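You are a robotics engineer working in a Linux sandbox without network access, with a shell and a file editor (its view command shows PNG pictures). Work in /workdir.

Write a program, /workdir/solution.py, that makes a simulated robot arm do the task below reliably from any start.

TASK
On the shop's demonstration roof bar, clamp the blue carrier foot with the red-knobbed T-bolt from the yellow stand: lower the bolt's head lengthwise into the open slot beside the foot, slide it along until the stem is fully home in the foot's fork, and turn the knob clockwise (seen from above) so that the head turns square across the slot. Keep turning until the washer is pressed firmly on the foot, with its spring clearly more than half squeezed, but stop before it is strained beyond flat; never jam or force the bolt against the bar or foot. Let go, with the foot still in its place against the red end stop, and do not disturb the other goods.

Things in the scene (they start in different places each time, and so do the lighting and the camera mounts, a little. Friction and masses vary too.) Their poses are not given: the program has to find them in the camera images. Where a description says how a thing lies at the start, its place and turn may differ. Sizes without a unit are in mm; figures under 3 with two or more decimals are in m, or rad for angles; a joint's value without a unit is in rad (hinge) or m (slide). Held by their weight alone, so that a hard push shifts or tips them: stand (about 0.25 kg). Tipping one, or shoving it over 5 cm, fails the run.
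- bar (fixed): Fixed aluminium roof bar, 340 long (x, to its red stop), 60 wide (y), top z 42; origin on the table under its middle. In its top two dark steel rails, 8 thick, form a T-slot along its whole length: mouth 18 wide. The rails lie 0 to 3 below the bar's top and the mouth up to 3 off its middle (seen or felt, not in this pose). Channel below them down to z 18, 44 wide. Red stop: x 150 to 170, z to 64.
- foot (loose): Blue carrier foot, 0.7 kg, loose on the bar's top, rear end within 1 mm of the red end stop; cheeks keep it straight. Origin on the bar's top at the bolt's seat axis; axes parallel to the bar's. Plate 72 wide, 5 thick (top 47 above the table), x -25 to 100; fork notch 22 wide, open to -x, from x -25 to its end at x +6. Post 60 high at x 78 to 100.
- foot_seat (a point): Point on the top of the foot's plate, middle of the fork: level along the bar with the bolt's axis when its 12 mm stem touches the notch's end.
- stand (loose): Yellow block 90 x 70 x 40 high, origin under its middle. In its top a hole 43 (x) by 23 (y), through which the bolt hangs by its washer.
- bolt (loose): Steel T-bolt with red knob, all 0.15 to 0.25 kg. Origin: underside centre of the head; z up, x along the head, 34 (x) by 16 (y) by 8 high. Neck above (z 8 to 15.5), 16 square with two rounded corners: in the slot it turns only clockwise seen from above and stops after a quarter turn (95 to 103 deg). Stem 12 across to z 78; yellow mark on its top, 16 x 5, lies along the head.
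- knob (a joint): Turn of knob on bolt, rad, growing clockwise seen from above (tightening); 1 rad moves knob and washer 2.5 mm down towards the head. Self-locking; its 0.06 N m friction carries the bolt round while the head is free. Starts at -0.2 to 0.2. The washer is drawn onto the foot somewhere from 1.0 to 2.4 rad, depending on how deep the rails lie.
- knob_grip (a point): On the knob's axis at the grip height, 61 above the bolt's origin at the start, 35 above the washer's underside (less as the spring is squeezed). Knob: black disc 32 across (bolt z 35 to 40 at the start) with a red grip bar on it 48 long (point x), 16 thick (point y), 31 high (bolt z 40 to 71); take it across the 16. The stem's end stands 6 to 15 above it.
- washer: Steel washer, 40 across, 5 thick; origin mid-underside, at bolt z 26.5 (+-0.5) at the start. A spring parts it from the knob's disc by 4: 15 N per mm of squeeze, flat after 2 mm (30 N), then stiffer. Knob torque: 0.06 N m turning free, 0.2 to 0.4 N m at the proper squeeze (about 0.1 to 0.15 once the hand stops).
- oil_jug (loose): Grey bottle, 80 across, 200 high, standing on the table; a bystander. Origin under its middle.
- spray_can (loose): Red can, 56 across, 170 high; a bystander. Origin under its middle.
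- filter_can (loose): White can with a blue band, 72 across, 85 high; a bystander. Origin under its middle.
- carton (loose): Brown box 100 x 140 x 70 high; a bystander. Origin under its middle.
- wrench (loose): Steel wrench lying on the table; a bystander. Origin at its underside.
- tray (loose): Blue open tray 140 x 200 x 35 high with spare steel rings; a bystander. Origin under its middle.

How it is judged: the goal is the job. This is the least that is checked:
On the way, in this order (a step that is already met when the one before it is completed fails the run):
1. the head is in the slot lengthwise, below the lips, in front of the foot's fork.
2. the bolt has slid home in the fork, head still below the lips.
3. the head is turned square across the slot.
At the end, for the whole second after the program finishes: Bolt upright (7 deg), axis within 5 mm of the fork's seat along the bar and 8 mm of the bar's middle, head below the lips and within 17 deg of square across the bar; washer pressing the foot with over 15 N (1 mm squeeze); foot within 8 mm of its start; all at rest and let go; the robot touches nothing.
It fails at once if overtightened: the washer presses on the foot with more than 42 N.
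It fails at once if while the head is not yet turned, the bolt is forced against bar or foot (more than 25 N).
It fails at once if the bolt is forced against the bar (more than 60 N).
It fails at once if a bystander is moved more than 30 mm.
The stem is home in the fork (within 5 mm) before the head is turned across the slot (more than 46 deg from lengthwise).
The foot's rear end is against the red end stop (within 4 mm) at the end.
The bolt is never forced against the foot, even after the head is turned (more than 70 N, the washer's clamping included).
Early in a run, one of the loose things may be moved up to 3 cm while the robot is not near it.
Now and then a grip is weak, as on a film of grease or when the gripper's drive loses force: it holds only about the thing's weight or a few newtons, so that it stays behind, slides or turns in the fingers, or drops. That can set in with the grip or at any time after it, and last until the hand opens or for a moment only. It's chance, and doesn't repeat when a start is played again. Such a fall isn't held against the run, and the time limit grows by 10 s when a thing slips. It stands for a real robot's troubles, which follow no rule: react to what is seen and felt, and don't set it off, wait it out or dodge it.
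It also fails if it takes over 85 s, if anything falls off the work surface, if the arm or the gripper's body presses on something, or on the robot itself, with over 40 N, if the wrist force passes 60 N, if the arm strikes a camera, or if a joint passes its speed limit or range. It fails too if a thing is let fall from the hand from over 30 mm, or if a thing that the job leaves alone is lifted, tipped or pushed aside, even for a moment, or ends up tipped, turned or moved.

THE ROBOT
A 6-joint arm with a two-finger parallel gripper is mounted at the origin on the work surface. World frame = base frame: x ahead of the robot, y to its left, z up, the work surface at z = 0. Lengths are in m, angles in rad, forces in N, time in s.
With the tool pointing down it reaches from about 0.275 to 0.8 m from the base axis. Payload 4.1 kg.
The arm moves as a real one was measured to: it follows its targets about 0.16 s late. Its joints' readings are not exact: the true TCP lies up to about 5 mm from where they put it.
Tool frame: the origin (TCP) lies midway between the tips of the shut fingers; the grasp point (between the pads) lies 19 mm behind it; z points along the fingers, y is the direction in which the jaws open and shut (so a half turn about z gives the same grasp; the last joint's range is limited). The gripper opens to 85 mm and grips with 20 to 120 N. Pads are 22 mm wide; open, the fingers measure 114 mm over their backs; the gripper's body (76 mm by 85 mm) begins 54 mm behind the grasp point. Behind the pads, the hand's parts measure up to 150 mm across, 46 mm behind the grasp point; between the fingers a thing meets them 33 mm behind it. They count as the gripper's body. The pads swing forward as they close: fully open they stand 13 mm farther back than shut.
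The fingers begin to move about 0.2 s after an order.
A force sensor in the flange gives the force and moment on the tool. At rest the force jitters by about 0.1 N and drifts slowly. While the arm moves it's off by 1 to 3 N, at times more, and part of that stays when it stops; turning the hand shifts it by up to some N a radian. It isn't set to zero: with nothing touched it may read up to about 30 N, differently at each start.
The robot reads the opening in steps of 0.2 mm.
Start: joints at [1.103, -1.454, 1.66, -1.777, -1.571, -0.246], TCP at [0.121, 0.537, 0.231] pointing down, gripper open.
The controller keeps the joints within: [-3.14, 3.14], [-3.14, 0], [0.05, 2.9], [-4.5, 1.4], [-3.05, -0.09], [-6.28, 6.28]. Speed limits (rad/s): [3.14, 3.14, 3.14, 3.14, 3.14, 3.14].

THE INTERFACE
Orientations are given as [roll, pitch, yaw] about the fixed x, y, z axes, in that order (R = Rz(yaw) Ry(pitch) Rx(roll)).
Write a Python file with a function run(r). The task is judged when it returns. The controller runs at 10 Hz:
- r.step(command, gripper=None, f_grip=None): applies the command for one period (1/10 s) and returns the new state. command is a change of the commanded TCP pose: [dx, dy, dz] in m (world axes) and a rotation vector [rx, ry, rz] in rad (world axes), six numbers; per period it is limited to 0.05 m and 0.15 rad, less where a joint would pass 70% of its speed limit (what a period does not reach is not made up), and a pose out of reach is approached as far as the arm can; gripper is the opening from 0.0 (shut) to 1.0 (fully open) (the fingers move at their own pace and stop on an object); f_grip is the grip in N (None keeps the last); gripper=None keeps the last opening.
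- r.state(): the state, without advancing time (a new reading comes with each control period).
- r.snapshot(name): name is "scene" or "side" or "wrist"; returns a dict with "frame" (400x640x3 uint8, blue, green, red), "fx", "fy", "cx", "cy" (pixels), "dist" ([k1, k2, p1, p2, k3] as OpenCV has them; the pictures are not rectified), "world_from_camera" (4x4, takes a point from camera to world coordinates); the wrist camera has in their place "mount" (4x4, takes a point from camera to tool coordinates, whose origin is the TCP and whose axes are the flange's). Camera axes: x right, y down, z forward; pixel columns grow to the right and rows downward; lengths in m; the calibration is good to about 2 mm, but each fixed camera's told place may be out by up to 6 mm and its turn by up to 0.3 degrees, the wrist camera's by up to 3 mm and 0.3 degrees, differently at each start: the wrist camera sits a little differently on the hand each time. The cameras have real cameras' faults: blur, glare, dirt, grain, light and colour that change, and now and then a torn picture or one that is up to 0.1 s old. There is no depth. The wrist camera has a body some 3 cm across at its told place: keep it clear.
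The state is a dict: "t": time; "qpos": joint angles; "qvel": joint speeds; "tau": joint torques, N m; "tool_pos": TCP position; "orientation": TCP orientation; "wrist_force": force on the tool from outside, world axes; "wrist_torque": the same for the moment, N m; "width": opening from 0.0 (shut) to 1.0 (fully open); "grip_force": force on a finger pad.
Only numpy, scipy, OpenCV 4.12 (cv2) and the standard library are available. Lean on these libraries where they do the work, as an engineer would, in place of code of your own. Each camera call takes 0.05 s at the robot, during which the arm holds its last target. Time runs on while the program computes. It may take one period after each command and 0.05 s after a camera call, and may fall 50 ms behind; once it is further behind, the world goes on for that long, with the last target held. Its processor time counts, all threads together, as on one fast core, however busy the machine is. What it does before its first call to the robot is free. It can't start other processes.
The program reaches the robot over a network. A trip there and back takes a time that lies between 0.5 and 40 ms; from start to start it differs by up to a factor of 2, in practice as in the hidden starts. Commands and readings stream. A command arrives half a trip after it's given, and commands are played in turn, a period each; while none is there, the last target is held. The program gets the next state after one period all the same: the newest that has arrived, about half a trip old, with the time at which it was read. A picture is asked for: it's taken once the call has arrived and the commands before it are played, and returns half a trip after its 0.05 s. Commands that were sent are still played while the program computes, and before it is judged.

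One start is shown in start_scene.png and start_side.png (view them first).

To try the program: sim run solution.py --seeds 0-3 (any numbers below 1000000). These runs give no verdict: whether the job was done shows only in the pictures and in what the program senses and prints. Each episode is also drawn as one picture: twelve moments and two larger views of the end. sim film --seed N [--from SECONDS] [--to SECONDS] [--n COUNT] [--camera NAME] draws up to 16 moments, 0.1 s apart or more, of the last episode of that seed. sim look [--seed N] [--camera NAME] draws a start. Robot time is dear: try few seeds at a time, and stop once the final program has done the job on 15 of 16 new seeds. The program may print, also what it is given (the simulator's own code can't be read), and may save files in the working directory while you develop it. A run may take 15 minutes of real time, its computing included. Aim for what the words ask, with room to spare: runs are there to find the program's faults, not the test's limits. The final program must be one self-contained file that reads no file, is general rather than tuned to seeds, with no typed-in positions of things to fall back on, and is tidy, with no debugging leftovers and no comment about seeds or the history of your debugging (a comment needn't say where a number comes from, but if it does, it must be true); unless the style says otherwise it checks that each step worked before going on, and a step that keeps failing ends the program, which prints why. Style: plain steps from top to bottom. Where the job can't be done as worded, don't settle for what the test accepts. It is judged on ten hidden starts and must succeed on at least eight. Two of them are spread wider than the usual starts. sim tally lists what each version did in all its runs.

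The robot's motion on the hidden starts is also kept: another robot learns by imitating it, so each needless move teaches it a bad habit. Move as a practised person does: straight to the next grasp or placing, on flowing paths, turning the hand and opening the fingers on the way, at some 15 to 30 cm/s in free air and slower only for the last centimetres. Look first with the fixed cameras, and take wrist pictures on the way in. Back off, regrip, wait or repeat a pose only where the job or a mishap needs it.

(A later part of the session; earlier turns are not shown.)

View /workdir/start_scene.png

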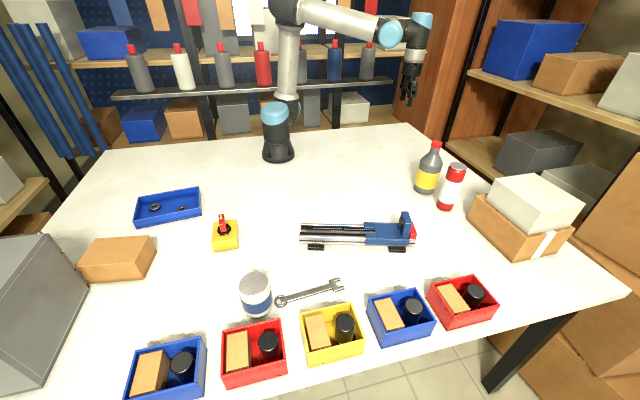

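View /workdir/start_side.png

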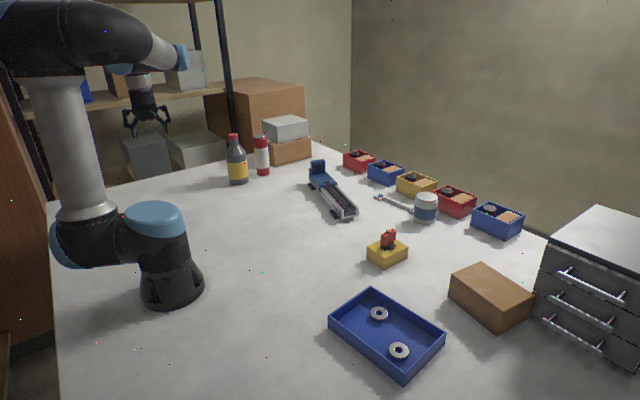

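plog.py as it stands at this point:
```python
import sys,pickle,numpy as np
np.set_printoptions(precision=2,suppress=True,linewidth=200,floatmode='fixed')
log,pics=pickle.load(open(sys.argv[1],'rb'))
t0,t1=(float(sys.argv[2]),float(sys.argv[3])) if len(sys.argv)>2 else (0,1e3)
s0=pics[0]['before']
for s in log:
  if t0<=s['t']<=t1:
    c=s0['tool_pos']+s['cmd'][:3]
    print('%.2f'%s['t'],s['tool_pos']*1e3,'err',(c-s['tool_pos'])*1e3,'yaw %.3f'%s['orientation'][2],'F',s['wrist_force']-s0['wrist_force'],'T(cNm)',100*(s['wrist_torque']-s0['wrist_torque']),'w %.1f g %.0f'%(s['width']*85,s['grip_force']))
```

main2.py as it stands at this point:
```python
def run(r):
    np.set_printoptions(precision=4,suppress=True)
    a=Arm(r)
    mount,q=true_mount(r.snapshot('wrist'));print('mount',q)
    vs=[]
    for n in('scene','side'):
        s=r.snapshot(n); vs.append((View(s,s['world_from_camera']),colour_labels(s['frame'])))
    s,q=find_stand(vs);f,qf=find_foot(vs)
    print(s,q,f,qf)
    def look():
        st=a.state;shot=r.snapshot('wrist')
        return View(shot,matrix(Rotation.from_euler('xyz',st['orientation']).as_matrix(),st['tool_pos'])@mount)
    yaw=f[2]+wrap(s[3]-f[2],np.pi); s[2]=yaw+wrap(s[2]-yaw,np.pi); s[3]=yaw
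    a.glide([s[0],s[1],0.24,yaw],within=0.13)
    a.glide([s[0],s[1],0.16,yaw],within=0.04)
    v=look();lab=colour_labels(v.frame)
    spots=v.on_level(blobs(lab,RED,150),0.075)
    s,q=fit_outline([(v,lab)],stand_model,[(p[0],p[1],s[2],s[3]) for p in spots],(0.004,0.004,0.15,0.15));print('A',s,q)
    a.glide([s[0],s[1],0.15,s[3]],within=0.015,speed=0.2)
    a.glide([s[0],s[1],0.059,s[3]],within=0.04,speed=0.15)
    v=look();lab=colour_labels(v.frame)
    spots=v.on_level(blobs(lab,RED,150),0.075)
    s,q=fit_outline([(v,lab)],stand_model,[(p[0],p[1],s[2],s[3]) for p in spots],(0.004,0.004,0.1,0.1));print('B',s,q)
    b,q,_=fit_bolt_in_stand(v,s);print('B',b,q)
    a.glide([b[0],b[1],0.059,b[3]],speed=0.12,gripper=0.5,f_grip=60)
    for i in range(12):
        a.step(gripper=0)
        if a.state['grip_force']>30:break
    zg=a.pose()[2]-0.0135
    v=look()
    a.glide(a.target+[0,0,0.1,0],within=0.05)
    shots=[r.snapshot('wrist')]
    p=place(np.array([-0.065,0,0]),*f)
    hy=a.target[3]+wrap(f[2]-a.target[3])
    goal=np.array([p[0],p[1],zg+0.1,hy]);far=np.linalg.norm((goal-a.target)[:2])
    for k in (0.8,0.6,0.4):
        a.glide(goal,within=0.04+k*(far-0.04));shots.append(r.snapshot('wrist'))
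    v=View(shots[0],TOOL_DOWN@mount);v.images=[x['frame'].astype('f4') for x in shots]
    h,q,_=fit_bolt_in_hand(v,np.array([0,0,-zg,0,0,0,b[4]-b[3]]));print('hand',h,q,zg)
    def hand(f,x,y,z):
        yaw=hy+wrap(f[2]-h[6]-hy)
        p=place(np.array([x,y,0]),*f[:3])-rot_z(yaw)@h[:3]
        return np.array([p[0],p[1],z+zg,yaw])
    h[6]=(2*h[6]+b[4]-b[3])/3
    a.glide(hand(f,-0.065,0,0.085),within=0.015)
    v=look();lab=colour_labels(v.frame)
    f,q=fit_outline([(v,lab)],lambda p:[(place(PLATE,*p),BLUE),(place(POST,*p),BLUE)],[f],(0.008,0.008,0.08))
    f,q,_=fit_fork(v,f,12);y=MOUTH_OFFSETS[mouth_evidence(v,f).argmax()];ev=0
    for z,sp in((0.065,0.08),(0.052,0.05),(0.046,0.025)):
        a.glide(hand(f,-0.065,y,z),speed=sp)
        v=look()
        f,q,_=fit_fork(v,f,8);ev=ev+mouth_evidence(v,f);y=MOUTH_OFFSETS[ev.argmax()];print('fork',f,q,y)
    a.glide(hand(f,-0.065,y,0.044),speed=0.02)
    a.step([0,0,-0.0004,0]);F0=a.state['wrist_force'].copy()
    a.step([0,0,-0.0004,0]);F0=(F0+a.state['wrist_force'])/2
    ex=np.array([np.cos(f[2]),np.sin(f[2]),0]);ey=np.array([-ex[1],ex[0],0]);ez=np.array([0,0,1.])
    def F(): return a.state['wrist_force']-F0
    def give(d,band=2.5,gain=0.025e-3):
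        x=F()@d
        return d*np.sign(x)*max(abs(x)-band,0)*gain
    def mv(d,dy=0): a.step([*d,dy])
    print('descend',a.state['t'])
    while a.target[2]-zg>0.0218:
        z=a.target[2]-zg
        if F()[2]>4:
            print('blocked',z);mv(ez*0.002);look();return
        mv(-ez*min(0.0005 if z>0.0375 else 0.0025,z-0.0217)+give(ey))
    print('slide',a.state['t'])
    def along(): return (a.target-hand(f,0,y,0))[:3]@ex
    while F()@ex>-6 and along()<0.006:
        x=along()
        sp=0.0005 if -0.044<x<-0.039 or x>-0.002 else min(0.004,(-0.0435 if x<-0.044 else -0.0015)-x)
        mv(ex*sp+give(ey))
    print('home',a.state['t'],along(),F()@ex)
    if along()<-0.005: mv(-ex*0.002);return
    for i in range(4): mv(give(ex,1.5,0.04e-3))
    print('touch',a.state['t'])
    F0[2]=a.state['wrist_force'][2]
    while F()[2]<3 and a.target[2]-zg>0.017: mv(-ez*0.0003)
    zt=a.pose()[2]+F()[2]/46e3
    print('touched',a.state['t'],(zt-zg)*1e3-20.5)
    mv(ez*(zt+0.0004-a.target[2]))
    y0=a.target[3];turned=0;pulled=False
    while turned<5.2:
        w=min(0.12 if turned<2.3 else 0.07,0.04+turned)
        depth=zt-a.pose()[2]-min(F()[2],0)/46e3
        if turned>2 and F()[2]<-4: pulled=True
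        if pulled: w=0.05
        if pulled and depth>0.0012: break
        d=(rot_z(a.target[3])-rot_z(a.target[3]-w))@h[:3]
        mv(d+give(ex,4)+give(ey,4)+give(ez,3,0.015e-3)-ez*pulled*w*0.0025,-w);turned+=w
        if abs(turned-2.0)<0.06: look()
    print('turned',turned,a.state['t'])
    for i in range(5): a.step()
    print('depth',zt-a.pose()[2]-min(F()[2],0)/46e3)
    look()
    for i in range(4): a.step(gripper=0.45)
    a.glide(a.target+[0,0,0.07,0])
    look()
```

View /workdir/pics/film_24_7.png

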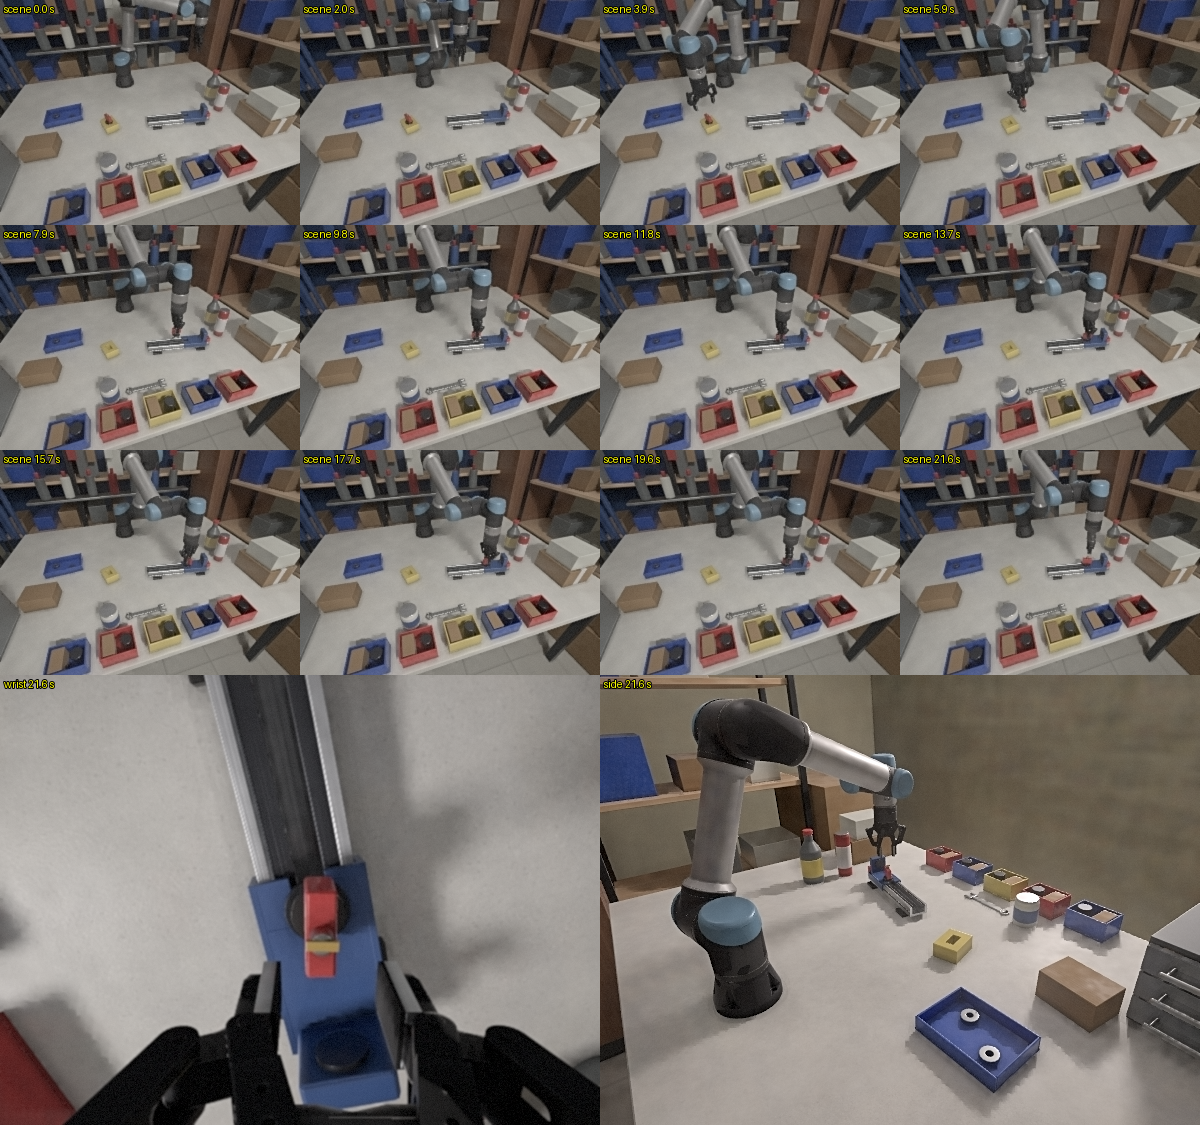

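```bash
cd /workdir; python3 - <<'E'
s=open('main2.py').read()
s=s.replace("F0=a.state['wrist_force'].copy()","F0=raw()").replace("F0=(F0+a.state['wrist_force'])/2","F0=(F0+raw())/2")
s=s.replace("    def F(): return a.state['wrist_force']-F0","    def F(): return raw()-F0")
s=s.replace("    def look():","    def raw():\n        T=a.state['wrist_torque'];return np.array([-T[1]/0.28,T[0]/0.28,a.state['wrist_force'][2]])\n    def look():")
s=s.replace("def give(d,band=2.5,gain=0.025e-3)","def give(d,band=0.7,gain=0.03e-3)")
s=s[:s.index("    for i in range(4): mv(give(ex,1.5")]+'''    mv(ex*((a.pose()-a.target)[:3]@ex-0.0007))
    a.step()
    print('touch',a.state['t'])
    while F()[2]<4 and a.target[2]-zg>0.017: mv(-ez*0.00025+give(ex)+give(ey))
    a.step()
    zt=a.pose()[2]+F()[2]/11e3
    print('touched',a.state['t'],(zt-zg)*1e3-20.5)
    mv(ez*(zt+0.0004-a.target[2]))
    y0=a.target[3];turned=0;pulled=False
    while turned<5.2:
        w=min(0.12 if turned<2.3 else 0.07,0.04+turned)
        depth=zt-a.pose()[2]-min(F()[2],0)/46e3
        if turned>2 and depth>0.0004: w=0.04
        if turned>2 and depth>0.0013: break
        d=(rot_z(a.target[3])-rot_z(a.target[3]-w))@h[:3]
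        mv(d+give(ex,1.2)+give(ey,1.2)+give(ez,3,0.02e-3),-w);turned+=w
        if abs(turned-2.0)<0.06: look()
    print('turned',turned,a.state['t'])
    for i in range(5): mv(give(ez,0,0.02e-3))
    print('depth',zt-a.pose()[2]-min(F()[2],0)/46e3)
    look()
    print('press',a.state['t'],zt)
    while F()[2]<31 and a.target[2]>zt-0.007: mv(-ez*0.0001+give(ex,1.2)+give(ey,1.2))
    for i in range(4): a.step(gripper=0.45)
    a.glide(a.target+[0,0,0.07,0])
    look()
    pickle.dump((zt,F0,h,zg),open('data/zt_%d.pkl'%int(abs(vs[0][0].eye[0])*1e7),'wb'))
'''
open('main2.py','w').write(s)
E
cat vis.py edge.py models.py arm.py main2.py rec.py > dev.py; rm data/run_11574489* data/run_11965065*; sim run dev.py --seeds 7-10 | grep -v '^    \(A\|B\|\[\|fork\|mount\)'
cat > pl.py <<'E'
import sys,pickle,glob,numpy as np,cv2
def plot(xs,series,title,w=640,h=400):
    im=np.full((h,w,3),255,'u1');x=np.array(xs);X=(x-x.min())/(np.ptp(x)+1e-9)*(w-60)+50
    for k,(n,y,c) in enumerate(series):
        y=np.array(y);Y=h-25-(y-y.min())/(np.ptp(y)+1e-9)*(h-60)
        for p in zip(X,Y): cv2.circle(im,(int(p[0]),int(p[1])),2,c,-1)
        cv2.polylines(im,[np.c_[X,Y].astype('i4')],False,c)
        cv2.putText(im,'%s %.2f..%.2f'%(n,y.min(),y.max()),(55,30+16*k),0,.5,c)
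    for t in np.arange(np.ceil(x.min()*2)/2,x.max(),.5):
        u=int((t-x.min())/np.ptp(x)*(w-60)+50);cv2.line(im,(u,15),(u,h-20),(220,220,220));cv2.putText(im,'%.1f'%t,(u-12,h-5),0,.4,(0,0,0))
    cv2.putText(im,title,(5,12),0,.5,(0,0,0));return im
if __name__=='__main__':
  o=[]
  for e in sorted(glob.glob('data/zt_*')):
    zt,F0,h,zg=pickle.load(open(e,'rb'));log,pics=pickle.load(open(glob.glob('data/run_'+e[8:-4]+'*')[0],'rb'))
    cy=np.array([s['cmd'][5] for s in log]);yaw=np.unwrap([s['orientation'][2] for s in log]);z=np.array([s['tool_pos'][2] for s in log])
    Fz=np.array([s['wrist_force'][2] for s in log])-F0[2];T=np.array([s['wrist_torque'] for s in log]);Fl=np.hypot(-T[:,1]/.28-F0[0],T[:,0]/.28-F0[1])
    j=np.where(np.diff(cy)!=0)[0][-1]+1;i=np.where(np.diff(cy[:j])==0)[0][-1]
    k=np.argmax(Fz)+1;s=slice(i,j+5)
    a=plot(yaw[i]-yaw[s],[('depth',(zt-z[s])*1e3,(0,0,255)),('Fz',Fz[s],(255,0,0)),('Tz',T[s,2]-T[i,2],(0,150,0)),('Flat',Fl[s],(150,150,150))],e+' Tz load end %.2f'%(T[j+4,2]-T[-10:-6,2].mean()))
    s=slice(j+4,k);b=plot((zt-z[s])*1e3,[('Fz',Fz[s],(255,0,0))],'press')
    s=slice(i-12,i);c=plot((zt-z[s])*1e3,[('Fz',Fz[s],(255,0,0)),('Flat',Fl[s],(150,150,150))],'touch')
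    o.append(np.hstack([a,b,c]))
  cv2.imwrite('m.png',np.vstack(o))
E
python3 pl.py
```

View /workdir/m.png

```text
seed 7: ran (26.07 s, 0.37 s of it while the program computed)
  peaks (forces smoothed over 0.04 s; joint_speed as a share of its limit): {'wrist_N': 30.74, 'joint_speed': 0.38}
  printed:
    hand [-0.0004 -0.0001 -0.0459  0.0008  0.002  -0.0003 -0.1157] 0.8275862068965517 0.045594347044617956
    descend 8.8083
    slide 10.7083
    home 13.7083 0.0010000000000000373 -6.926015459816237
    touch 13.9083
    touched 14.4083 1.0958990993646012
    turned 3.5200000000000014 19.1583
    depth 0.0014989344855128174
    press 19.6583 0.06719024614398256
    data/run_11574489_235.pkl
seed 8: ran (27.63 s, 0.42 s of it while the program computed)
  peaks (forces smoothed over 0.04 s; joint_speed as a share of its limit): {'wrist_N': 30.73, 'joint_speed': 0.38}
  printed:
    hand [-0.0003 -0.0002 -0.0455  0.0014 -0.0252 -0.0042  0.1639] 0.9655172413793104 0.04558955476299473
    descend 9.475
    slide 11.375
    home 14.775 0.003000000000000084 -7.43090115404445
    touch 14.975
    touched 15.675 0.6325543673858292
    turned 3.770000000000002 21.125
    depth 0.001464038518049592
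    press 21.625 0.06672210913038056
    data/run_11965065_250.pkl
seed 9: ran (28.67 s, 0.46 s of it while the program computed)
  peaks (forces smoothed over 0.04 s; joint_speed as a share of its limit): {'wrist_N': 30.8, 'joint_speed': 0.38}
  printed:
    hand [-0.0002 -0.0002 -0.0452  0.0013 -0.0215 -0.0032  0.0943] 0.9655172413793104 0.04556320199695879
    descend 9.6083
    slide 11.5083
    home 14.9083 0.002499999999999996 -8.406882809913707
    touch 15.1083
    touched 15.8083 0.697384659012787
    turned 3.930000000000002 21.6583
    depth 0.0014831589579596838
    press 22.1583 0.06676058665597158
    data/run_11707454_260.pkl
seed 10: ran (29.21 s, 0.32 s of it while the program computed)
  peaks (forces smoothed over 0.04 s; joint_speed as a share of its limit): {'wrist_N': 30.74, 'joint_speed': 0.38}
  printed:
    hand [-0.0008 -0.0001 -0.0445  0.0011  0.0027 -0.0011 -0.1104] 0.8620689655172413 0.0455799900838606
    descend 9.25
    slide 11.15
    home 14.25 0.0014999999999999577 -6.50278952151525
    touch 14.45
    touched 15.25 0.43266027240342453
    turned 4.380000000000002 22.0083
    depth 0.0014537802761800565
    press 22.5083 0.06651265035626402
    data/run_11663568_267.pkl
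seed 7 drawn, picture: /workdir/pics/film_28_7.png
seed 8 drawn, picture: /workdir/pics/film_28_8.png
seed 9 drawn, picture: /workdir/pics/film_28_9.png
seed 10 drawn, picture: /workdir/pics/film_28_10.png
4 run
```

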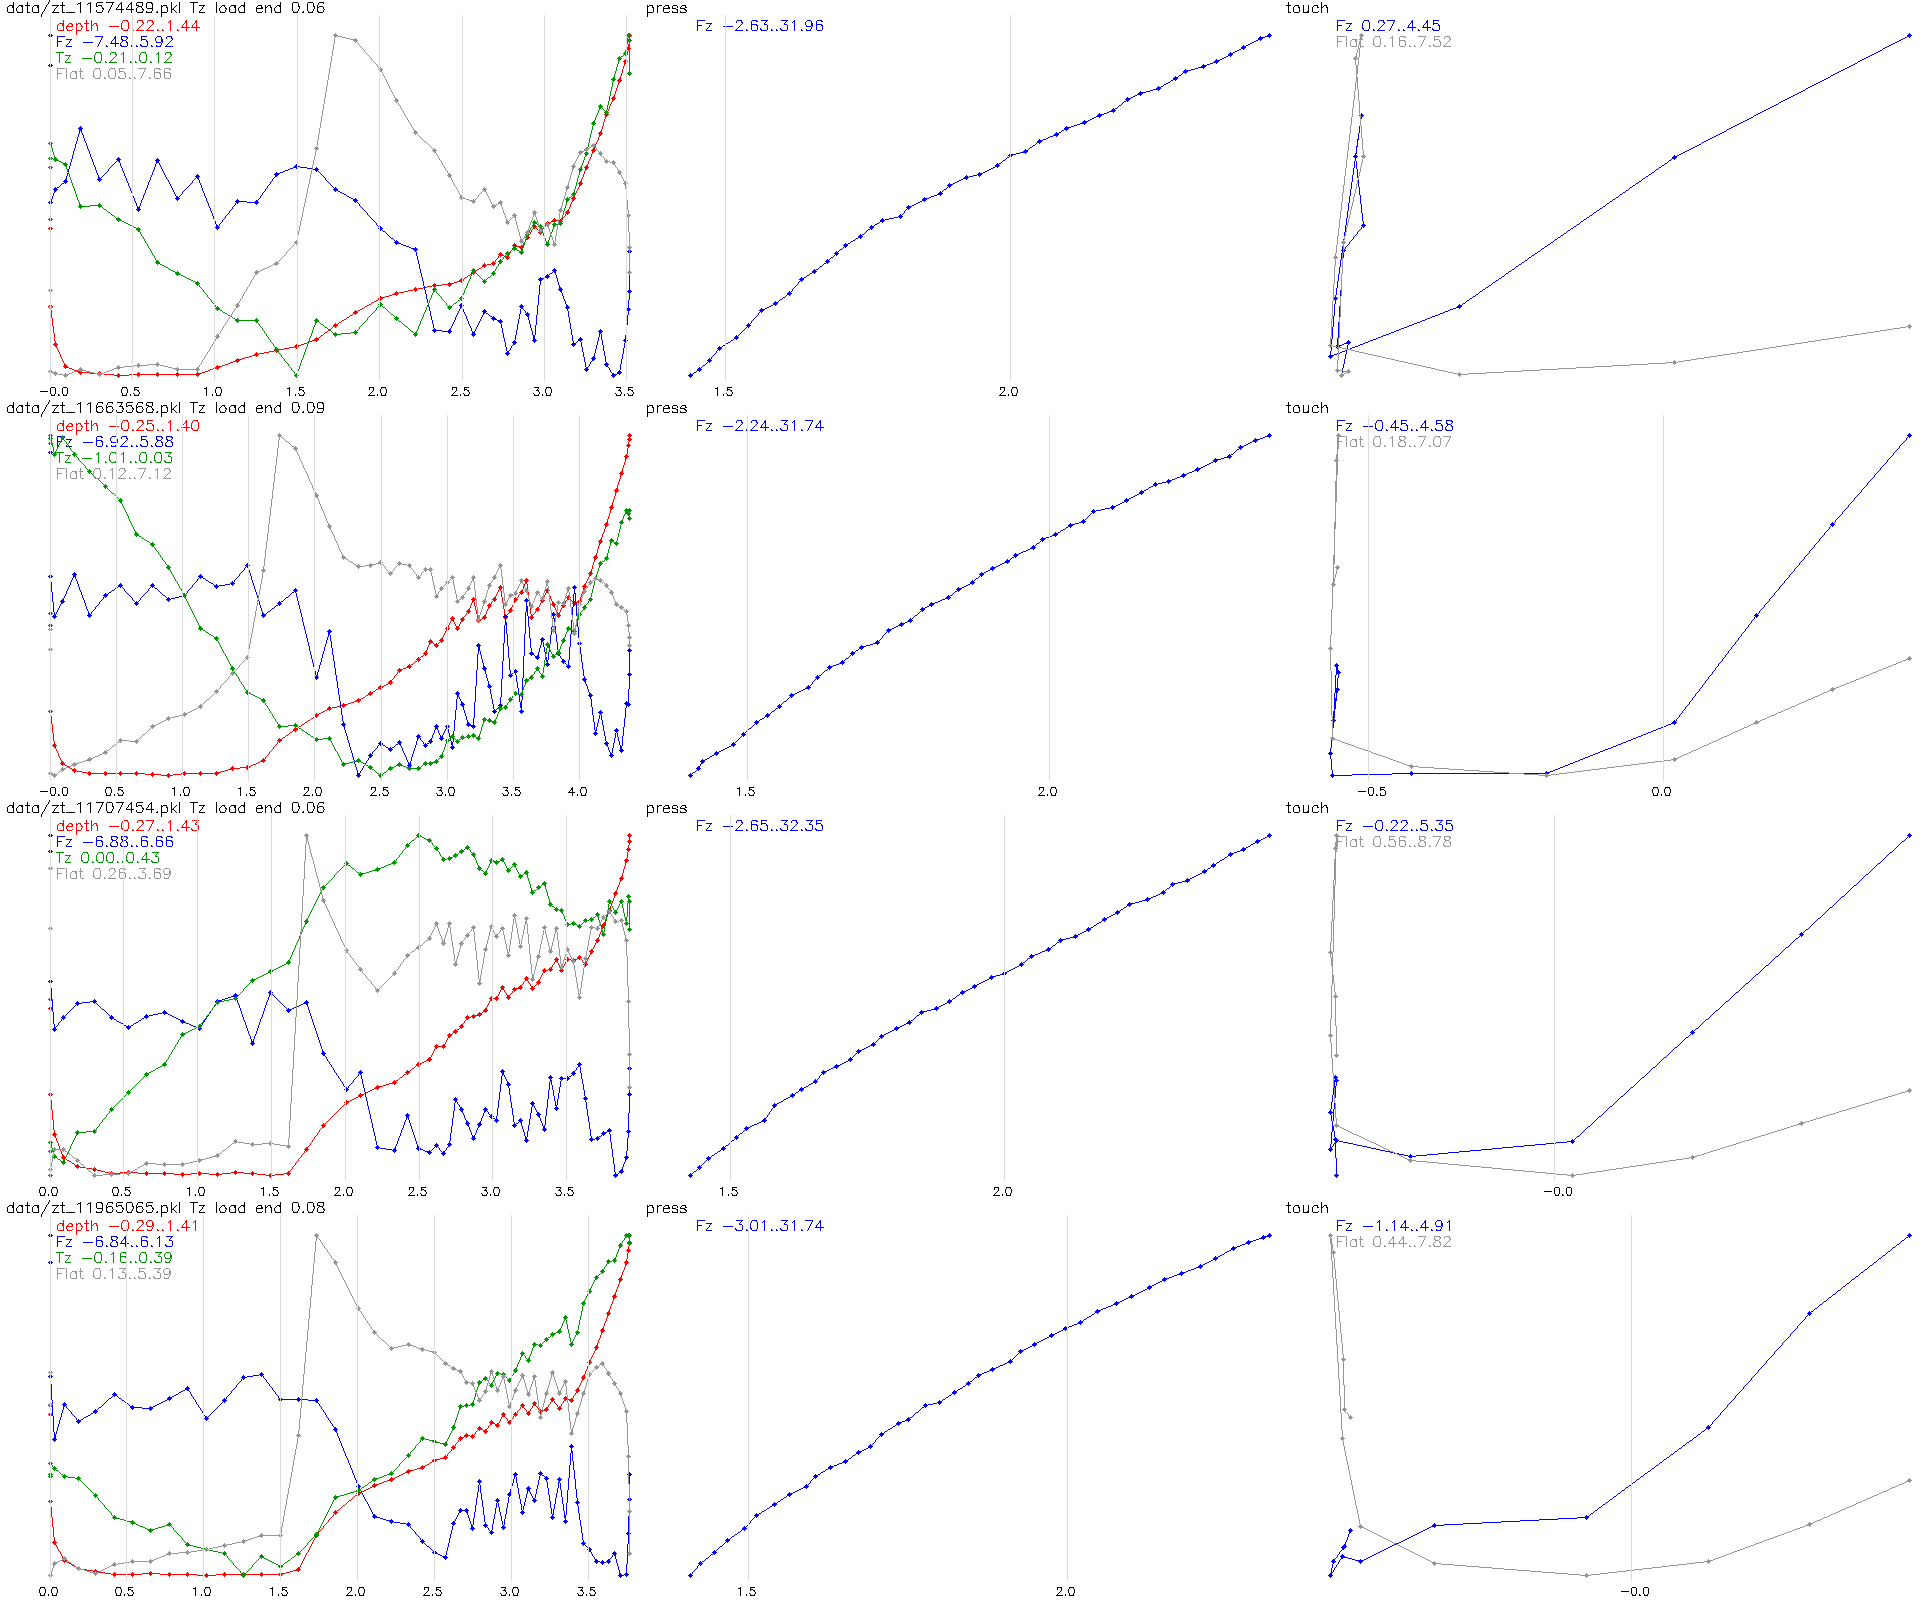

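```bash
cd /workdir; python3 plog.py data/run_11663568_267.pkl 14 22.6;python3 plog.py data/run_11663568_267.pkl 26.9 27.7; for f in data/run_11707454_260.pkl data/run_11965065_250.pkl data/run_11574489_235.pkl; do python3 plog.py $f 9.8 9.9;  python3 plog.py $f | tail -8 | head -1; done
```

```text
14.05 [650.59 152.89  67.07] err [0.34 1.15 0.21] yaw 1.470 F [-1.69 -4.93 -0.43] T(cNm) [-108.65   38.31    2.92] w 15.0 g 60
14.15 [650.73 153.29  67.07] err [0.30 1.24 0.21] yaw 1.470 F [-1.16 -4.76 -0.90] T(cNm) [-103.48   24.42    2.66] w 15.0 g 60
14.25 [650.82 153.60  67.07] err [0.32 1.42 0.21] yaw 1.470 F [-1.97 -6.90 -0.08] T(cNm) [-168.49   51.36    2.51] w 15.0 g 60
14.35 [650.86 153.62  67.06] err [-0.18 -0.71  0.22] yaw 1.469 F [-2.85 -6.88 -0.19] T(cNm) [-181.62   58.43    2.84] w 15.0 g 60
14.45 [650.75 153.18  67.08] err [-0.06 -0.26  0.20] yaw 1.470 F [-1.42 -3.35 -1.38] T(cNm) [-70.38   7.68   1.56] w 15.0 g 60
14.55 [650.66 152.95  67.07] err [ 0.01 -0.10 -0.04] yaw 1.470 F [-0.75 -1.56 -1.70] T(cNm) [-20.11 -12.07  -0.42] w 15.0 g 60
14.65 [650.60 152.88  66.94] err [ 0.07 -0.03 -0.16] yaw 1.470 F [-0.84 -0.49 -1.68] T(cNm) [-4.29 -5.26  1.75] w 15.0 g 60
14.75 [650.57 152.85  66.71] err [ 0.10 -0.00 -0.18] yaw 1.470 F [-0.89 -0.19 -1.67] T(cNm) [ 0.30 -7.23  1.17] w 15.0 g 60
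14.85 [650.57 152.85  66.49] err [ 0.10 -0.00 -0.21] yaw 1.470 F [-1.06 -0.21 -0.93] T(cNm) [4.63 7.02 1.53] w 15.0 g 60
14.95 [650.58 152.86  66.36] err [ 0.09 -0.01 -0.33] yaw 1.470 F [-2.14 -0.14  0.66] T(cNm) [ 1.14 28.21  0.53] w 15.0 g 60
15.05 [650.61 152.86  66.23] err [ 0.05 -0.01 -0.45] yaw 1.470 F [-2.60 -0.12  2.01] T(cNm) [ 1.26 46.68  1.52] w 15.0 g 60
15.15 [650.64 152.87  66.10] err [-0.01 -0.01 -0.57] yaw 1.470 F [-2.98 -0.10  3.33] T(cNm) [-2.34 64.39  1.17] w 15.0 g 60
15.25 [650.64 152.88  65.98] err [-0.01 -0.02 -0.45] yaw 1.470 F [-3.95  0.02  4.64] T(cNm) [-4.86 80.11  0.22] w 15.0 g 61
15.35 [650.63 152.88  66.04] err [-0.01 -0.03  0.88] yaw 1.470 F [-3.49 -0.15  3.98] T(cNm) [-4.66 68.37  1.73] w 15.0 g 61
15.45 [650.60 152.88  66.45] err [ 0.02 -0.02  0.51] yaw 1.466 F [-0.86  0.08 -0.70] T(cNm) [ 7.44 -3.10  2.94] w 15.0 g 60
15.55 [650.53 152.86  66.62] err [0.15 0.00 0.34] yaw 1.439 F [ 0.02 -0.58 -2.19] T(cNm) [ 2.06 -7.37 -2.95] w 15.0 g 60
15.65 [650.55 152.86  66.71] err [ 0.23 -0.01  0.25] yaw 1.378 F [-0.03  0.20 -1.62] T(cNm) [ 2.03 -0.69  2.05] w 15.0 g 60
15.75 [650.62 152.84  66.74] err [ 0.26 -0.02  0.22] yaw 1.283 F [-0.22 -1.19 -0.60] T(cNm) [-1.13  0.16 -3.17] w 15.0 g 60
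15.85 [650.71 152.83  66.76] err [ 0.26 -0.04  0.20] yaw 1.171 F [ 1.08  0.10 -2.17] T(cNm) [-1.42  3.64 -8.18] w 15.0 g 60
15.95 [650.80 152.80  66.76] err [ 0.26 -0.06  0.20] yaw 1.054 F [ 0.33  0.89 -1.41] T(cNm) [ -4.52   6.33 -12.98] w 15.0 g 60
16.05 [650.89 152.76  66.75] err [ 0.25 -0.07  0.20] yaw 0.935 F [ 1.31  1.40 -1.02] T(cNm) [ -8.67  11.95 -17.13] w 15.0 g 60
16.15 [650.97 152.71  66.76] err [ 0.24 -0.09  0.20] yaw 0.815 F [ 1.50  0.85 -1.69] T(cNm) [ -5.60  13.00 -27.40] w 15.0 g 60
16.25 [651.04 152.65  66.76] err [ 0.23 -0.11  0.20] yaw 0.695 F [ 1.73  1.51 -1.04] T(cNm) [ -9.53  20.75 -30.72] w 15.0 g 60
16.35 [651.12 152.58  66.76] err [ 0.21 -0.12  0.20] yaw 0.575 F [ 1.04  1.12 -1.56] T(cNm) [ -8.70  26.33 -37.62] w 15.0 g 60
16.45 [651.18 152.50  66.76] err [ 0.20 -0.12  0.20] yaw 0.455 F [ 1.82  2.77 -1.40] T(cNm) [ -7.92  29.31 -46.29] w 15.0 g 60
16.55 [651.23 152.42  66.76] err [ 0.19 -0.14  0.20] yaw 0.335 F [ 1.61  2.63 -0.70] T(cNm) [ -9.22  33.63 -56.24] w 15.0 g 60
16.65 [651.26 152.34  66.75] err [ 0.17 -0.15  0.20] yaw 0.215 F [ 2.15  2.23 -1.07] T(cNm) [ -2.22  44.27 -59.25] w 15.0 g 60
16.75 [651.26 152.28  66.73] err [ 0.17 -0.18  0.22] yaw 0.095 F [ 2.26  2.57 -0.95] T(cNm) [  3.52  55.49 -68.68] w 15.0 g 60
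16.85 [651.25 152.20  66.73] err [ 0.15 -0.20  0.23] yaw -0.025 F [ 1.44  3.16 -0.28] T(cNm) [  7.96  64.52 -75.82] w 15.0 g 60
16.95 [651.16 152.17  66.69] err [ 0.19 -0.26  0.26] yaw -0.145 F [ 1.34  3.17 -2.18] T(cNm) [ 45.16 107.77 -78.38] w 15.0 g 60
17.05 [650.90 152.36  66.59] err [ 0.34 -0.52  0.36] yaw -0.264 F [-0.82  7.65 -1.70] T(cNm) [104.67 166.29 -86.36] w 15.0 g 60
17.15 [650.72 152.40  66.54] err [ 0.33 -0.60  0.42] yaw -0.384 F [-0.40  5.84 -1.20] T(cNm) [108.78 154.72 -85.92] w 15.0 g 60
17.31 [650.58 152.33  66.47] err [ 0.27 -0.54  0.49] yaw -0.540 F [ 1.18  5.55 -4.48] T(cNm) [119.96 111.55 -90.32] w 15.0 g 60
17.41 [650.48 152.31  66.44] err [ 0.21 -0.52  0.52] yaw -0.637 F [ 4.72  4.72 -2.75] T(cNm) [124.02  79.63 -90.11] w 15.0 g 59
17.51 [650.41 152.27  66.43] err [ 0.16 -0.48  0.53] yaw -0.748 F [ 6.29  6.32 -6.27] T(cNm) [125.08  40.00 -97.87] w 15.0 g 59
17.61 [650.35 152.26  66.40] err [ 0.16 -0.42  0.51] yaw -0.861 F [ 6.15  4.23 -8.16] T(cNm) [128.46   3.16 -96.83] w 15.0 g 59
17.71 [650.32 152.26  66.37] err [ 0.16 -0.37  0.47] yaw -0.951 F [ 6.88  3.66 -7.42] T(cNm) [128.62 -20.29 -98.89] w 15.0 g 59
17.81 [650.32 152.29  66.34] err [ 0.13 -0.34  0.43] yaw -1.028 F [ 9.11  4.03 -6.98] T(cNm) [ 127.31  -36.20 -101.16] w 15.0 g 59
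17.91 [650.34 152.29  66.31] err [ 0.08 -0.27  0.41] yaw -1.101 F [ 9.57  1.77 -7.19] T(cNm) [120.26 -39.44 -99.20] w 15.0 g 59
18.01 [650.35 152.31  66.25] err [ 0.04 -0.22  0.40] yaw -1.171 F [ 9.82  2.73 -6.95] T(cNm) [117.15 -63.00 -98.02] w 15.0 g 59
18.11 [650.37 152.31  66.23] err [-0.01 -0.16  0.37] yaw -1.242 F [ 9.23  2.32 -7.81] T(cNm) [107.14 -77.63 -99.12] w 15.0 g 59
18.21 [650.39 152.33  66.20] err [-0.03 -0.10  0.33] yaw -1.309 F [11.71  0.50 -6.72] T(cNm) [100.10 -75.17 -99.25] w 15.0 g 59
18.31 [650.42 152.34  66.17] err [-0.07 -0.05  0.31] yaw -1.362 F [10.23  1.20 -7.06] T(cNm) [ 92.23 -92.03 -97.67] w 15.0 g 59
18.41 [650.44 152.36  66.11] err [-0.07 -0.01  0.31] yaw -1.406 F [11.18  1.57 -6.92] T(cNm) [ 85.08 -98.42 -97.67] w 15.0 g 59
18.51 [650.49 152.37  66.13] err [-0.10  0.02  0.24] yaw -1.447 F [10.94 -0.73 -6.35] T(cNm) [ 75.04 -86.52 -96.93] w 15.0 g 59
18.61 [650.53 152.39  66.11] err [-0.12  0.05  0.22] yaw -1.488 F [10.35 -0.18 -6.78] T(cNm) [ 68.95 -97.60 -95.42] w 15.0 g 59
18.71 [650.56 152.41  66.05] err [-0.13  0.07  0.23] yaw -1.528 F [10.47 -0.70 -6.35] T(cNm) [  66.50 -102.99  -90.68] w 15.0 g 59
18.81 [650.58 152.41  66.00] err [-0.12  0.10  0.24] yaw -1.568 F [10.86 -1.09 -7.12] T(cNm) [  63.49 -108.57  -89.48] w 15.0 g 59
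18.91 [650.65 152.43  66.05] err [-0.16  0.11  0.13] yaw -1.608 F [ 9.51 -0.84 -5.09] T(cNm) [ 56.45 -96.51 -90.80] w 15.0 g 59
19.01 [650.69 152.44  66.01] err [-0.17  0.13  0.16] yaw -1.648 F [10.94 -1.88 -5.50] T(cNm) [  54.54 -100.16  -89.60] w 15.0 g 59
19.11 [650.72 152.44  65.97] err [-0.18  0.15  0.17] yaw -1.688 F [10.37 -1.91 -6.25] T(cNm) [  49.23 -108.13  -89.23] w 15.0 g 59
19.21 [650.74 152.44  65.91] err [-0.18  0.17  0.19] yaw -1.728 F [10.55 -2.02 -6.33] T(cNm) [  46.43 -116.15  -89.01] w 15.0 g 59
19.31 [650.82 152.46  66.01] err [-0.21  0.17  0.05] yaw -1.768 F [10.01 -2.02 -3.30] T(cNm) [ 47.97 -88.98 -89.97] w 15.0 g 60
19.41 [650.87 152.47  65.99] err [-0.25  0.18  0.06] yaw -1.808 F [10.10 -2.92 -4.17] T(cNm) [  41.42 -103.14  -84.04] w 15.0 g 60
19.51 [650.89 152.47  65.94] err [-0.24  0.20  0.12] yaw -1.848 F [10.63 -3.45 -4.83] T(cNm) [  39.78 -114.01  -84.38] w 15.0 g 59
19.61 [650.92 152.47  65.91] err [-0.23  0.22  0.13] yaw -1.888 F [10.41 -3.22 -5.76] T(cNm) [  37.41 -118.98  -85.10] w 15.0 g 59
19.71 [650.94 152.46  65.85] err [-0.20  0.24  0.16] yaw -1.928 F [11.25 -2.79 -5.54] T(cNm) [  35.04 -126.81  -80.80] w 15.0 g 59
19.81 [651.04 152.50  65.99] err [-0.25  0.22 -0.01] yaw -1.968 F [ 9.28 -2.97 -2.19] T(cNm) [  38.58 -102.50  -80.44] w 15.0 g 60
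19.91 [651.08 152.50  65.96] err [-0.26  0.23  0.03] yaw -2.008 F [10.33 -4.15 -4.41] T(cNm) [  32.13 -109.92  -78.16] w 15.0 g 60
20.01 [651.11 152.49  65.91] err [-0.25  0.26  0.07] yaw -2.048 F [ 9.28 -5.68 -4.28] T(cNm) [  30.23 -111.62  -76.28] w 15.0 g 60
20.11 [651.13 152.49  65.87] err [-0.23  0.27  0.11] yaw -2.088 F [10.29 -3.54 -5.79] T(cNm) [  25.61 -120.35  -76.56] w 15.0 g 59
20.21 [651.16 152.47  65.82] err [-0.21  0.30  0.14] yaw -2.128 F [ 9.90 -4.83 -1.59] T(cNm) [  27.84 -114.15  -72.37] w 15.0 g 60
20.31 [651.26 152.53  65.99] err [-0.27  0.25 -0.04] yaw -2.168 F [ 9.20 -2.96 -3.61] T(cNm) [  30.70 -103.49  -71.38] w 15.0 g 60
20.41 [651.30 152.53  65.96] err [-0.28  0.27 -0.00] yaw -2.208 F [ 9.24 -4.27 -3.76] T(cNm) [  28.50 -112.49  -68.68] w 15.0 g 60
20.51 [651.32 152.51  65.91] err [-0.25  0.30  0.04] yaw -2.248 F [10.67 -4.73 -3.06] T(cNm) [  25.07 -109.89  -71.02] w 15.0 g 60
20.61 [651.35 152.50  65.87] err [-0.24  0.32  0.09] yaw -2.288 F [ 9.71 -5.69 -3.99] T(cNm) [  19.39 -120.39  -61.33] w 15.0 g 60
20.71 [651.42 152.52  65.93] err [-0.26  0.31  0.02] yaw -2.328 F [ 9.07 -5.20 -2.12] T(cNm) [ 24.62 -91.03 -64.89] w 15.0 g 60
20.81 [651.47 152.56  65.99] err [-0.29  0.29 -0.03] yaw -2.368 F [ 9.46 -5.64 -3.59] T(cNm) [  25.43 -107.09  -63.58] w 15.0 g 60
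20.91 [651.49 152.55  65.94] err [-0.27  0.31  0.02] yaw -2.408 F [ 8.95 -5.78 -3.89] T(cNm) [  20.43 -107.43  -59.94] w 15.0 g 60
21.01 [651.50 152.55  65.90] err [-0.24  0.33  0.06] yaw -2.448 F [ 9.13 -5.52 -4.07] T(cNm) [  15.31 -117.00  -56.29] w 15.0 g 60
21.11 [651.57 152.55  65.93] err [-0.25  0.33  0.02] yaw -2.488 F [ 7.79 -5.30 -1.10] T(cNm) [ 23.30 -89.70 -57.28] w 15.0 g 60
21.21 [651.57 152.57  65.92] err [-0.23  0.33  0.04] yaw -2.528 F [ 8.42 -6.68 -3.23] T(cNm) [  15.51 -107.40  -52.02] w 15.0 g 60
21.31 [651.58 152.54  65.85] err [-0.20  0.37  0.11] yaw -2.568 F [ 8.56 -6.25 -4.55] T(cNm) [   1.41 -115.66  -49.90] w 15.0 g 60
21.41 [651.60 152.52  65.78] err [-0.15  0.40  0.16] yaw -2.608 F [ 7.82 -6.09 -5.17] T(cNm) [  -5.90 -120.21  -47.40] w 15.0 g 59
21.51 [651.61 152.48  65.70] err [-0.10  0.45  0.23] yaw -2.648 F [ 8.53 -7.02 -6.62] T(cNm) [ -12.65 -122.06  -41.14] w 15.0 g 59
21.61 [651.63 152.47  65.63] err [-0.05  0.47  0.25] yaw -2.688 F [ 7.09 -6.37 -5.80] T(cNm) [ -15.08 -120.37  -36.25] w 15.0 g 59
21.71 [651.66 152.44  65.55] err [-0.01  0.51  0.31] yaw -2.728 F [ 7.64 -7.37 -7.00] T(cNm) [ -25.74 -114.92  -34.78] w 15.0 g 59
21.81 [651.68 152.42  65.46] err [0.03 0.54 0.33] yaw -2.768 F [ 6.92 -8.00 -7.45] T(cNm) [ -33.12 -107.97  -29.45] w 15.0 g 59
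21.91 [651.71 152.39  65.38] err [0.07 0.58 0.36] yaw -2.809 F [ 6.94 -8.81 -6.51] T(cNm) [-44.95 -94.90 -30.34] w 15.0 g 59
22.01 [651.74 152.38  65.30] err [0.10 0.61 0.39] yaw -2.849 F [ 6.16 -9.23 -7.25] T(cNm) [-51.48 -88.89 -23.79] w 15.0 g 59
22.11 [651.76 152.36  65.21] err [0.07 0.63 0.35] yaw -2.885 F [ 5.25 -9.27 -5.48] T(cNm) [-58.51 -80.69 -20.33] w 15.0 g 59
22.21 [651.78 152.35  65.16] err [0.06 0.64 0.32] yaw -2.902 F [ 4.92 -9.27 -5.51] T(cNm) [-64.03 -63.62 -21.07] w 15.0 g 59
22.31 [651.79 152.35  65.13] err [0.04 0.64 0.27] yaw -2.908 F [ 4.21 -9.22 -4.37] T(cNm) [-64.76 -50.22 -20.08] w 15.0 g 59
22.41 [651.81 152.34  65.11] err [0.03 0.65 0.23] yaw -2.909 F [ 4.13 -9.14 -3.49] T(cNm) [-66.57 -36.84 -22.59] w 15.0 g 60
22.51 [651.81 152.35  65.09] err [0.03 0.64 0.20] yaw -2.910 F [ 3.49 -9.07 -2.84] T(cNm) [-68.42 -27.03 -17.71] w 15.0 g 60
26.96 [651.62 152.13  64.17] err [-1.86  0.30 -3.28] yaw -2.910 F [ 0.37 -7.59 29.95] T(cNm) [-21.62  81.92 -27.23] w 15.0 g 65
27.06 [651.61 152.13  64.15] err [-1.85  0.30 -3.26] yaw -2.910 F [ 0.62 -7.31 30.50] T(cNm) [-23.10  83.68 -26.94] w 15.0 g 65
27.16 [651.61 152.14  64.13] err [-1.85  0.30 -3.24] yaw -2.910 F [ 0.77 -7.51 30.48] T(cNm) [-19.95  77.53 -27.12] w 15.0 g 65
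27.26 [650.38 152.34  62.06] err [-0.61  0.09 -1.17] yaw -2.910 F [ 4.13 -4.82  4.95] T(cNm) [ 61.99  -0.04 -45.69] w 28.2 g 2
27.36 [649.79 152.43  61.06] err [-0.03  0.01 -0.17] yaw -2.910 F [ 3.81 -4.48  0.12] T(cNm) [ 68.44   8.95 -48.27] w 38.1 g 0
27.46 [649.62 152.43  61.68] err [0.14 0.01 9.71] yaw -2.910 F [ 3.54 -3.47 -0.46] T(cNm) [ 68.16  10.19 -45.73] w 38.3 g 0
27.56 [649.53 152.42  68.32] err [ 0.23  0.02 24.07] yaw -2.910 F [ 3.63 -4.35 -1.21] T(cNm) [ 64.77  10.68 -47.03] w 38.3 g 0
27.66 [649.78 152.42  83.26] err [-0.01  0.01 29.11] yaw -2.910 F [ 3.42 -4.32 -0.21] T(cNm) [ 66.20   8.81 -48.22] w 38.3 g 0
9.81 [574.75 194.42  88.35] err [ 0.12  0.01 -0.59] yaw 1.521 F [-0.13 -0.00 -1.79] T(cNm) [-0.31 -0.46 -0.44] w 15.0 g 60
26.62 [572.37 259.17  64.27] err [-1.78 -0.34 -2.96] yaw -2.408 F [-10.62   3.26  29.64] T(cNm) [-45.04  87.62  27.37] w 15.0 g 65
9.88 [575.47 122.88  87.41] err [ 0.11 -0.01 -0.61] yaw 1.581 F [ 2.00  0.25 -1.34] T(cNm) [-3.89 -4.47  2.25] w 15.0 g 60
25.57 [564.17 187.82  64.41] err [-1.59 -0.14 -2.58] yaw -2.189 F [ 7.99 10.29 30.29] T(cNm) [-8.30 89.05 35.96] w 15.0 g 65
9.81 [560.05 197.45  84.41] err [ 0.09  0.03 -0.61] yaw 1.521 F [-0.53  0.27 -1.49] T(cNm) [-1.90 -7.11  2.68] w 15.0 g 60
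24.01 [571.04 260.81  64.72] err [-1.73 -0.35 -2.92] yaw -1.999 F [-10.04  -4.30  29.94] T(cNm) [-39.53  90.82  12.53] w 15.0 g 65
```

```bash
cd /workdir; cat > t6.py <<'E'
import pickle,glob,numpy as np
np.set_printoptions(precision=2,suppress=True)
for e in sorted(glob.glob('data/zt_*')):
    zt,F0,h,zg=pickle.load(open(e,'rb'));log,pics=pickle.load(open(glob.glob('data/run_'+e[8:-4]+'*')[0],'rb'))
    cy=np.array([s['cmd'][5] for s in log]);yaw=np.unwrap([s['orientation'][2] for s in log]);p=np.array([s['tool_pos'] for s in log])*1e3
    T=np.array([s['wrist_torque'] for s in log]);F=np.c_[-T[:,1]/.28-F0[0],T[:,0]/.28-F0[1]]
    j=np.where(np.diff(cy)!=0)[0][-1]+1;i=np.where(np.diff(cy[:j])==0)[0][-1]
    k=np.arange(i,j);k=k[yaw[i]-yaw[k]>1.9]
    for comp in(0,0.05,0.1):
        A=np.vstack([np.c_[np.cos(yaw[k]),-np.sin(yaw[k]),-np.ones(len(k)),0*k],np.c_[np.sin(yaw[k]),np.cos(yaw[k]),0*k,-np.ones(len(k))]])
        q=p[k,:2]+comp*F[k];x,res=np.linalg.lstsq(A,-np.r_[q[:,0],q[:,1]],rcond=None)[:2]
        print(e,comp,x[:2]-h[:2]*1e3,np.sqrt(res/len(A)),'h',h[:3]*1e3,np.degrees(h[3:5]))
E
python3 t6.py
```

```text
data/zt_11574489.pkl 0 [1.35 0.03] [0.1] h [ -0.4   -0.14 -45.93] [0.05 0.11]
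data/zt_11574489.pkl 0.05 [ 1.57 -0.27] [0.1] h [ -0.4   -0.14 -45.93] [0.05 0.11]
data/zt_11574489.pkl 0.1 [ 1.8  -0.58] [0.1] h [ -0.4   -0.14 -45.93] [0.05 0.11]
data/zt_11663568.pkl 0 [1.55 0.45] [0.11] h [ -0.82  -0.12 -44.5 ] [0.06 0.15]
data/zt_11663568.pkl 0.05 [1.69 0.31] [0.11] h [ -0.82  -0.12 -44.5 ] [0.06 0.15]
data/zt_11663568.pkl 0.1 [1.83 0.17] [0.12] h [ -0.82  -0.12 -44.5 ] [0.06 0.15]
data/zt_11707454.pkl 0 [0.79 0.15] [0.05] h [ -0.24  -0.21 -45.17] [ 0.08 -1.23]
data/zt_11707454.pkl 0.05 [0.89 0.07] [0.04] h [ -0.24  -0.21 -45.17] [ 0.08 -1.23]
data/zt_11707454.pkl 0.1 [ 0.99 -0.01] [0.03] h [ -0.24  -0.21 -45.17] [ 0.08 -1.23]
data/zt_11965065.pkl 0 [0.8  0.45] [0.03] h [ -0.32  -0.19 -45.5 ] [ 0.08 -1.44]
data/zt_11965065.pkl 0.05 [0.92 0.32] [0.03] h [ -0.32  -0.19 -45.5 ] [ 0.08 -1.44]
data/zt_11965065.pkl 0.1 [1.04 0.19] [0.04] h [ -0.32  -0.19 -45.5 ] [ 0.08 -1.44]
```

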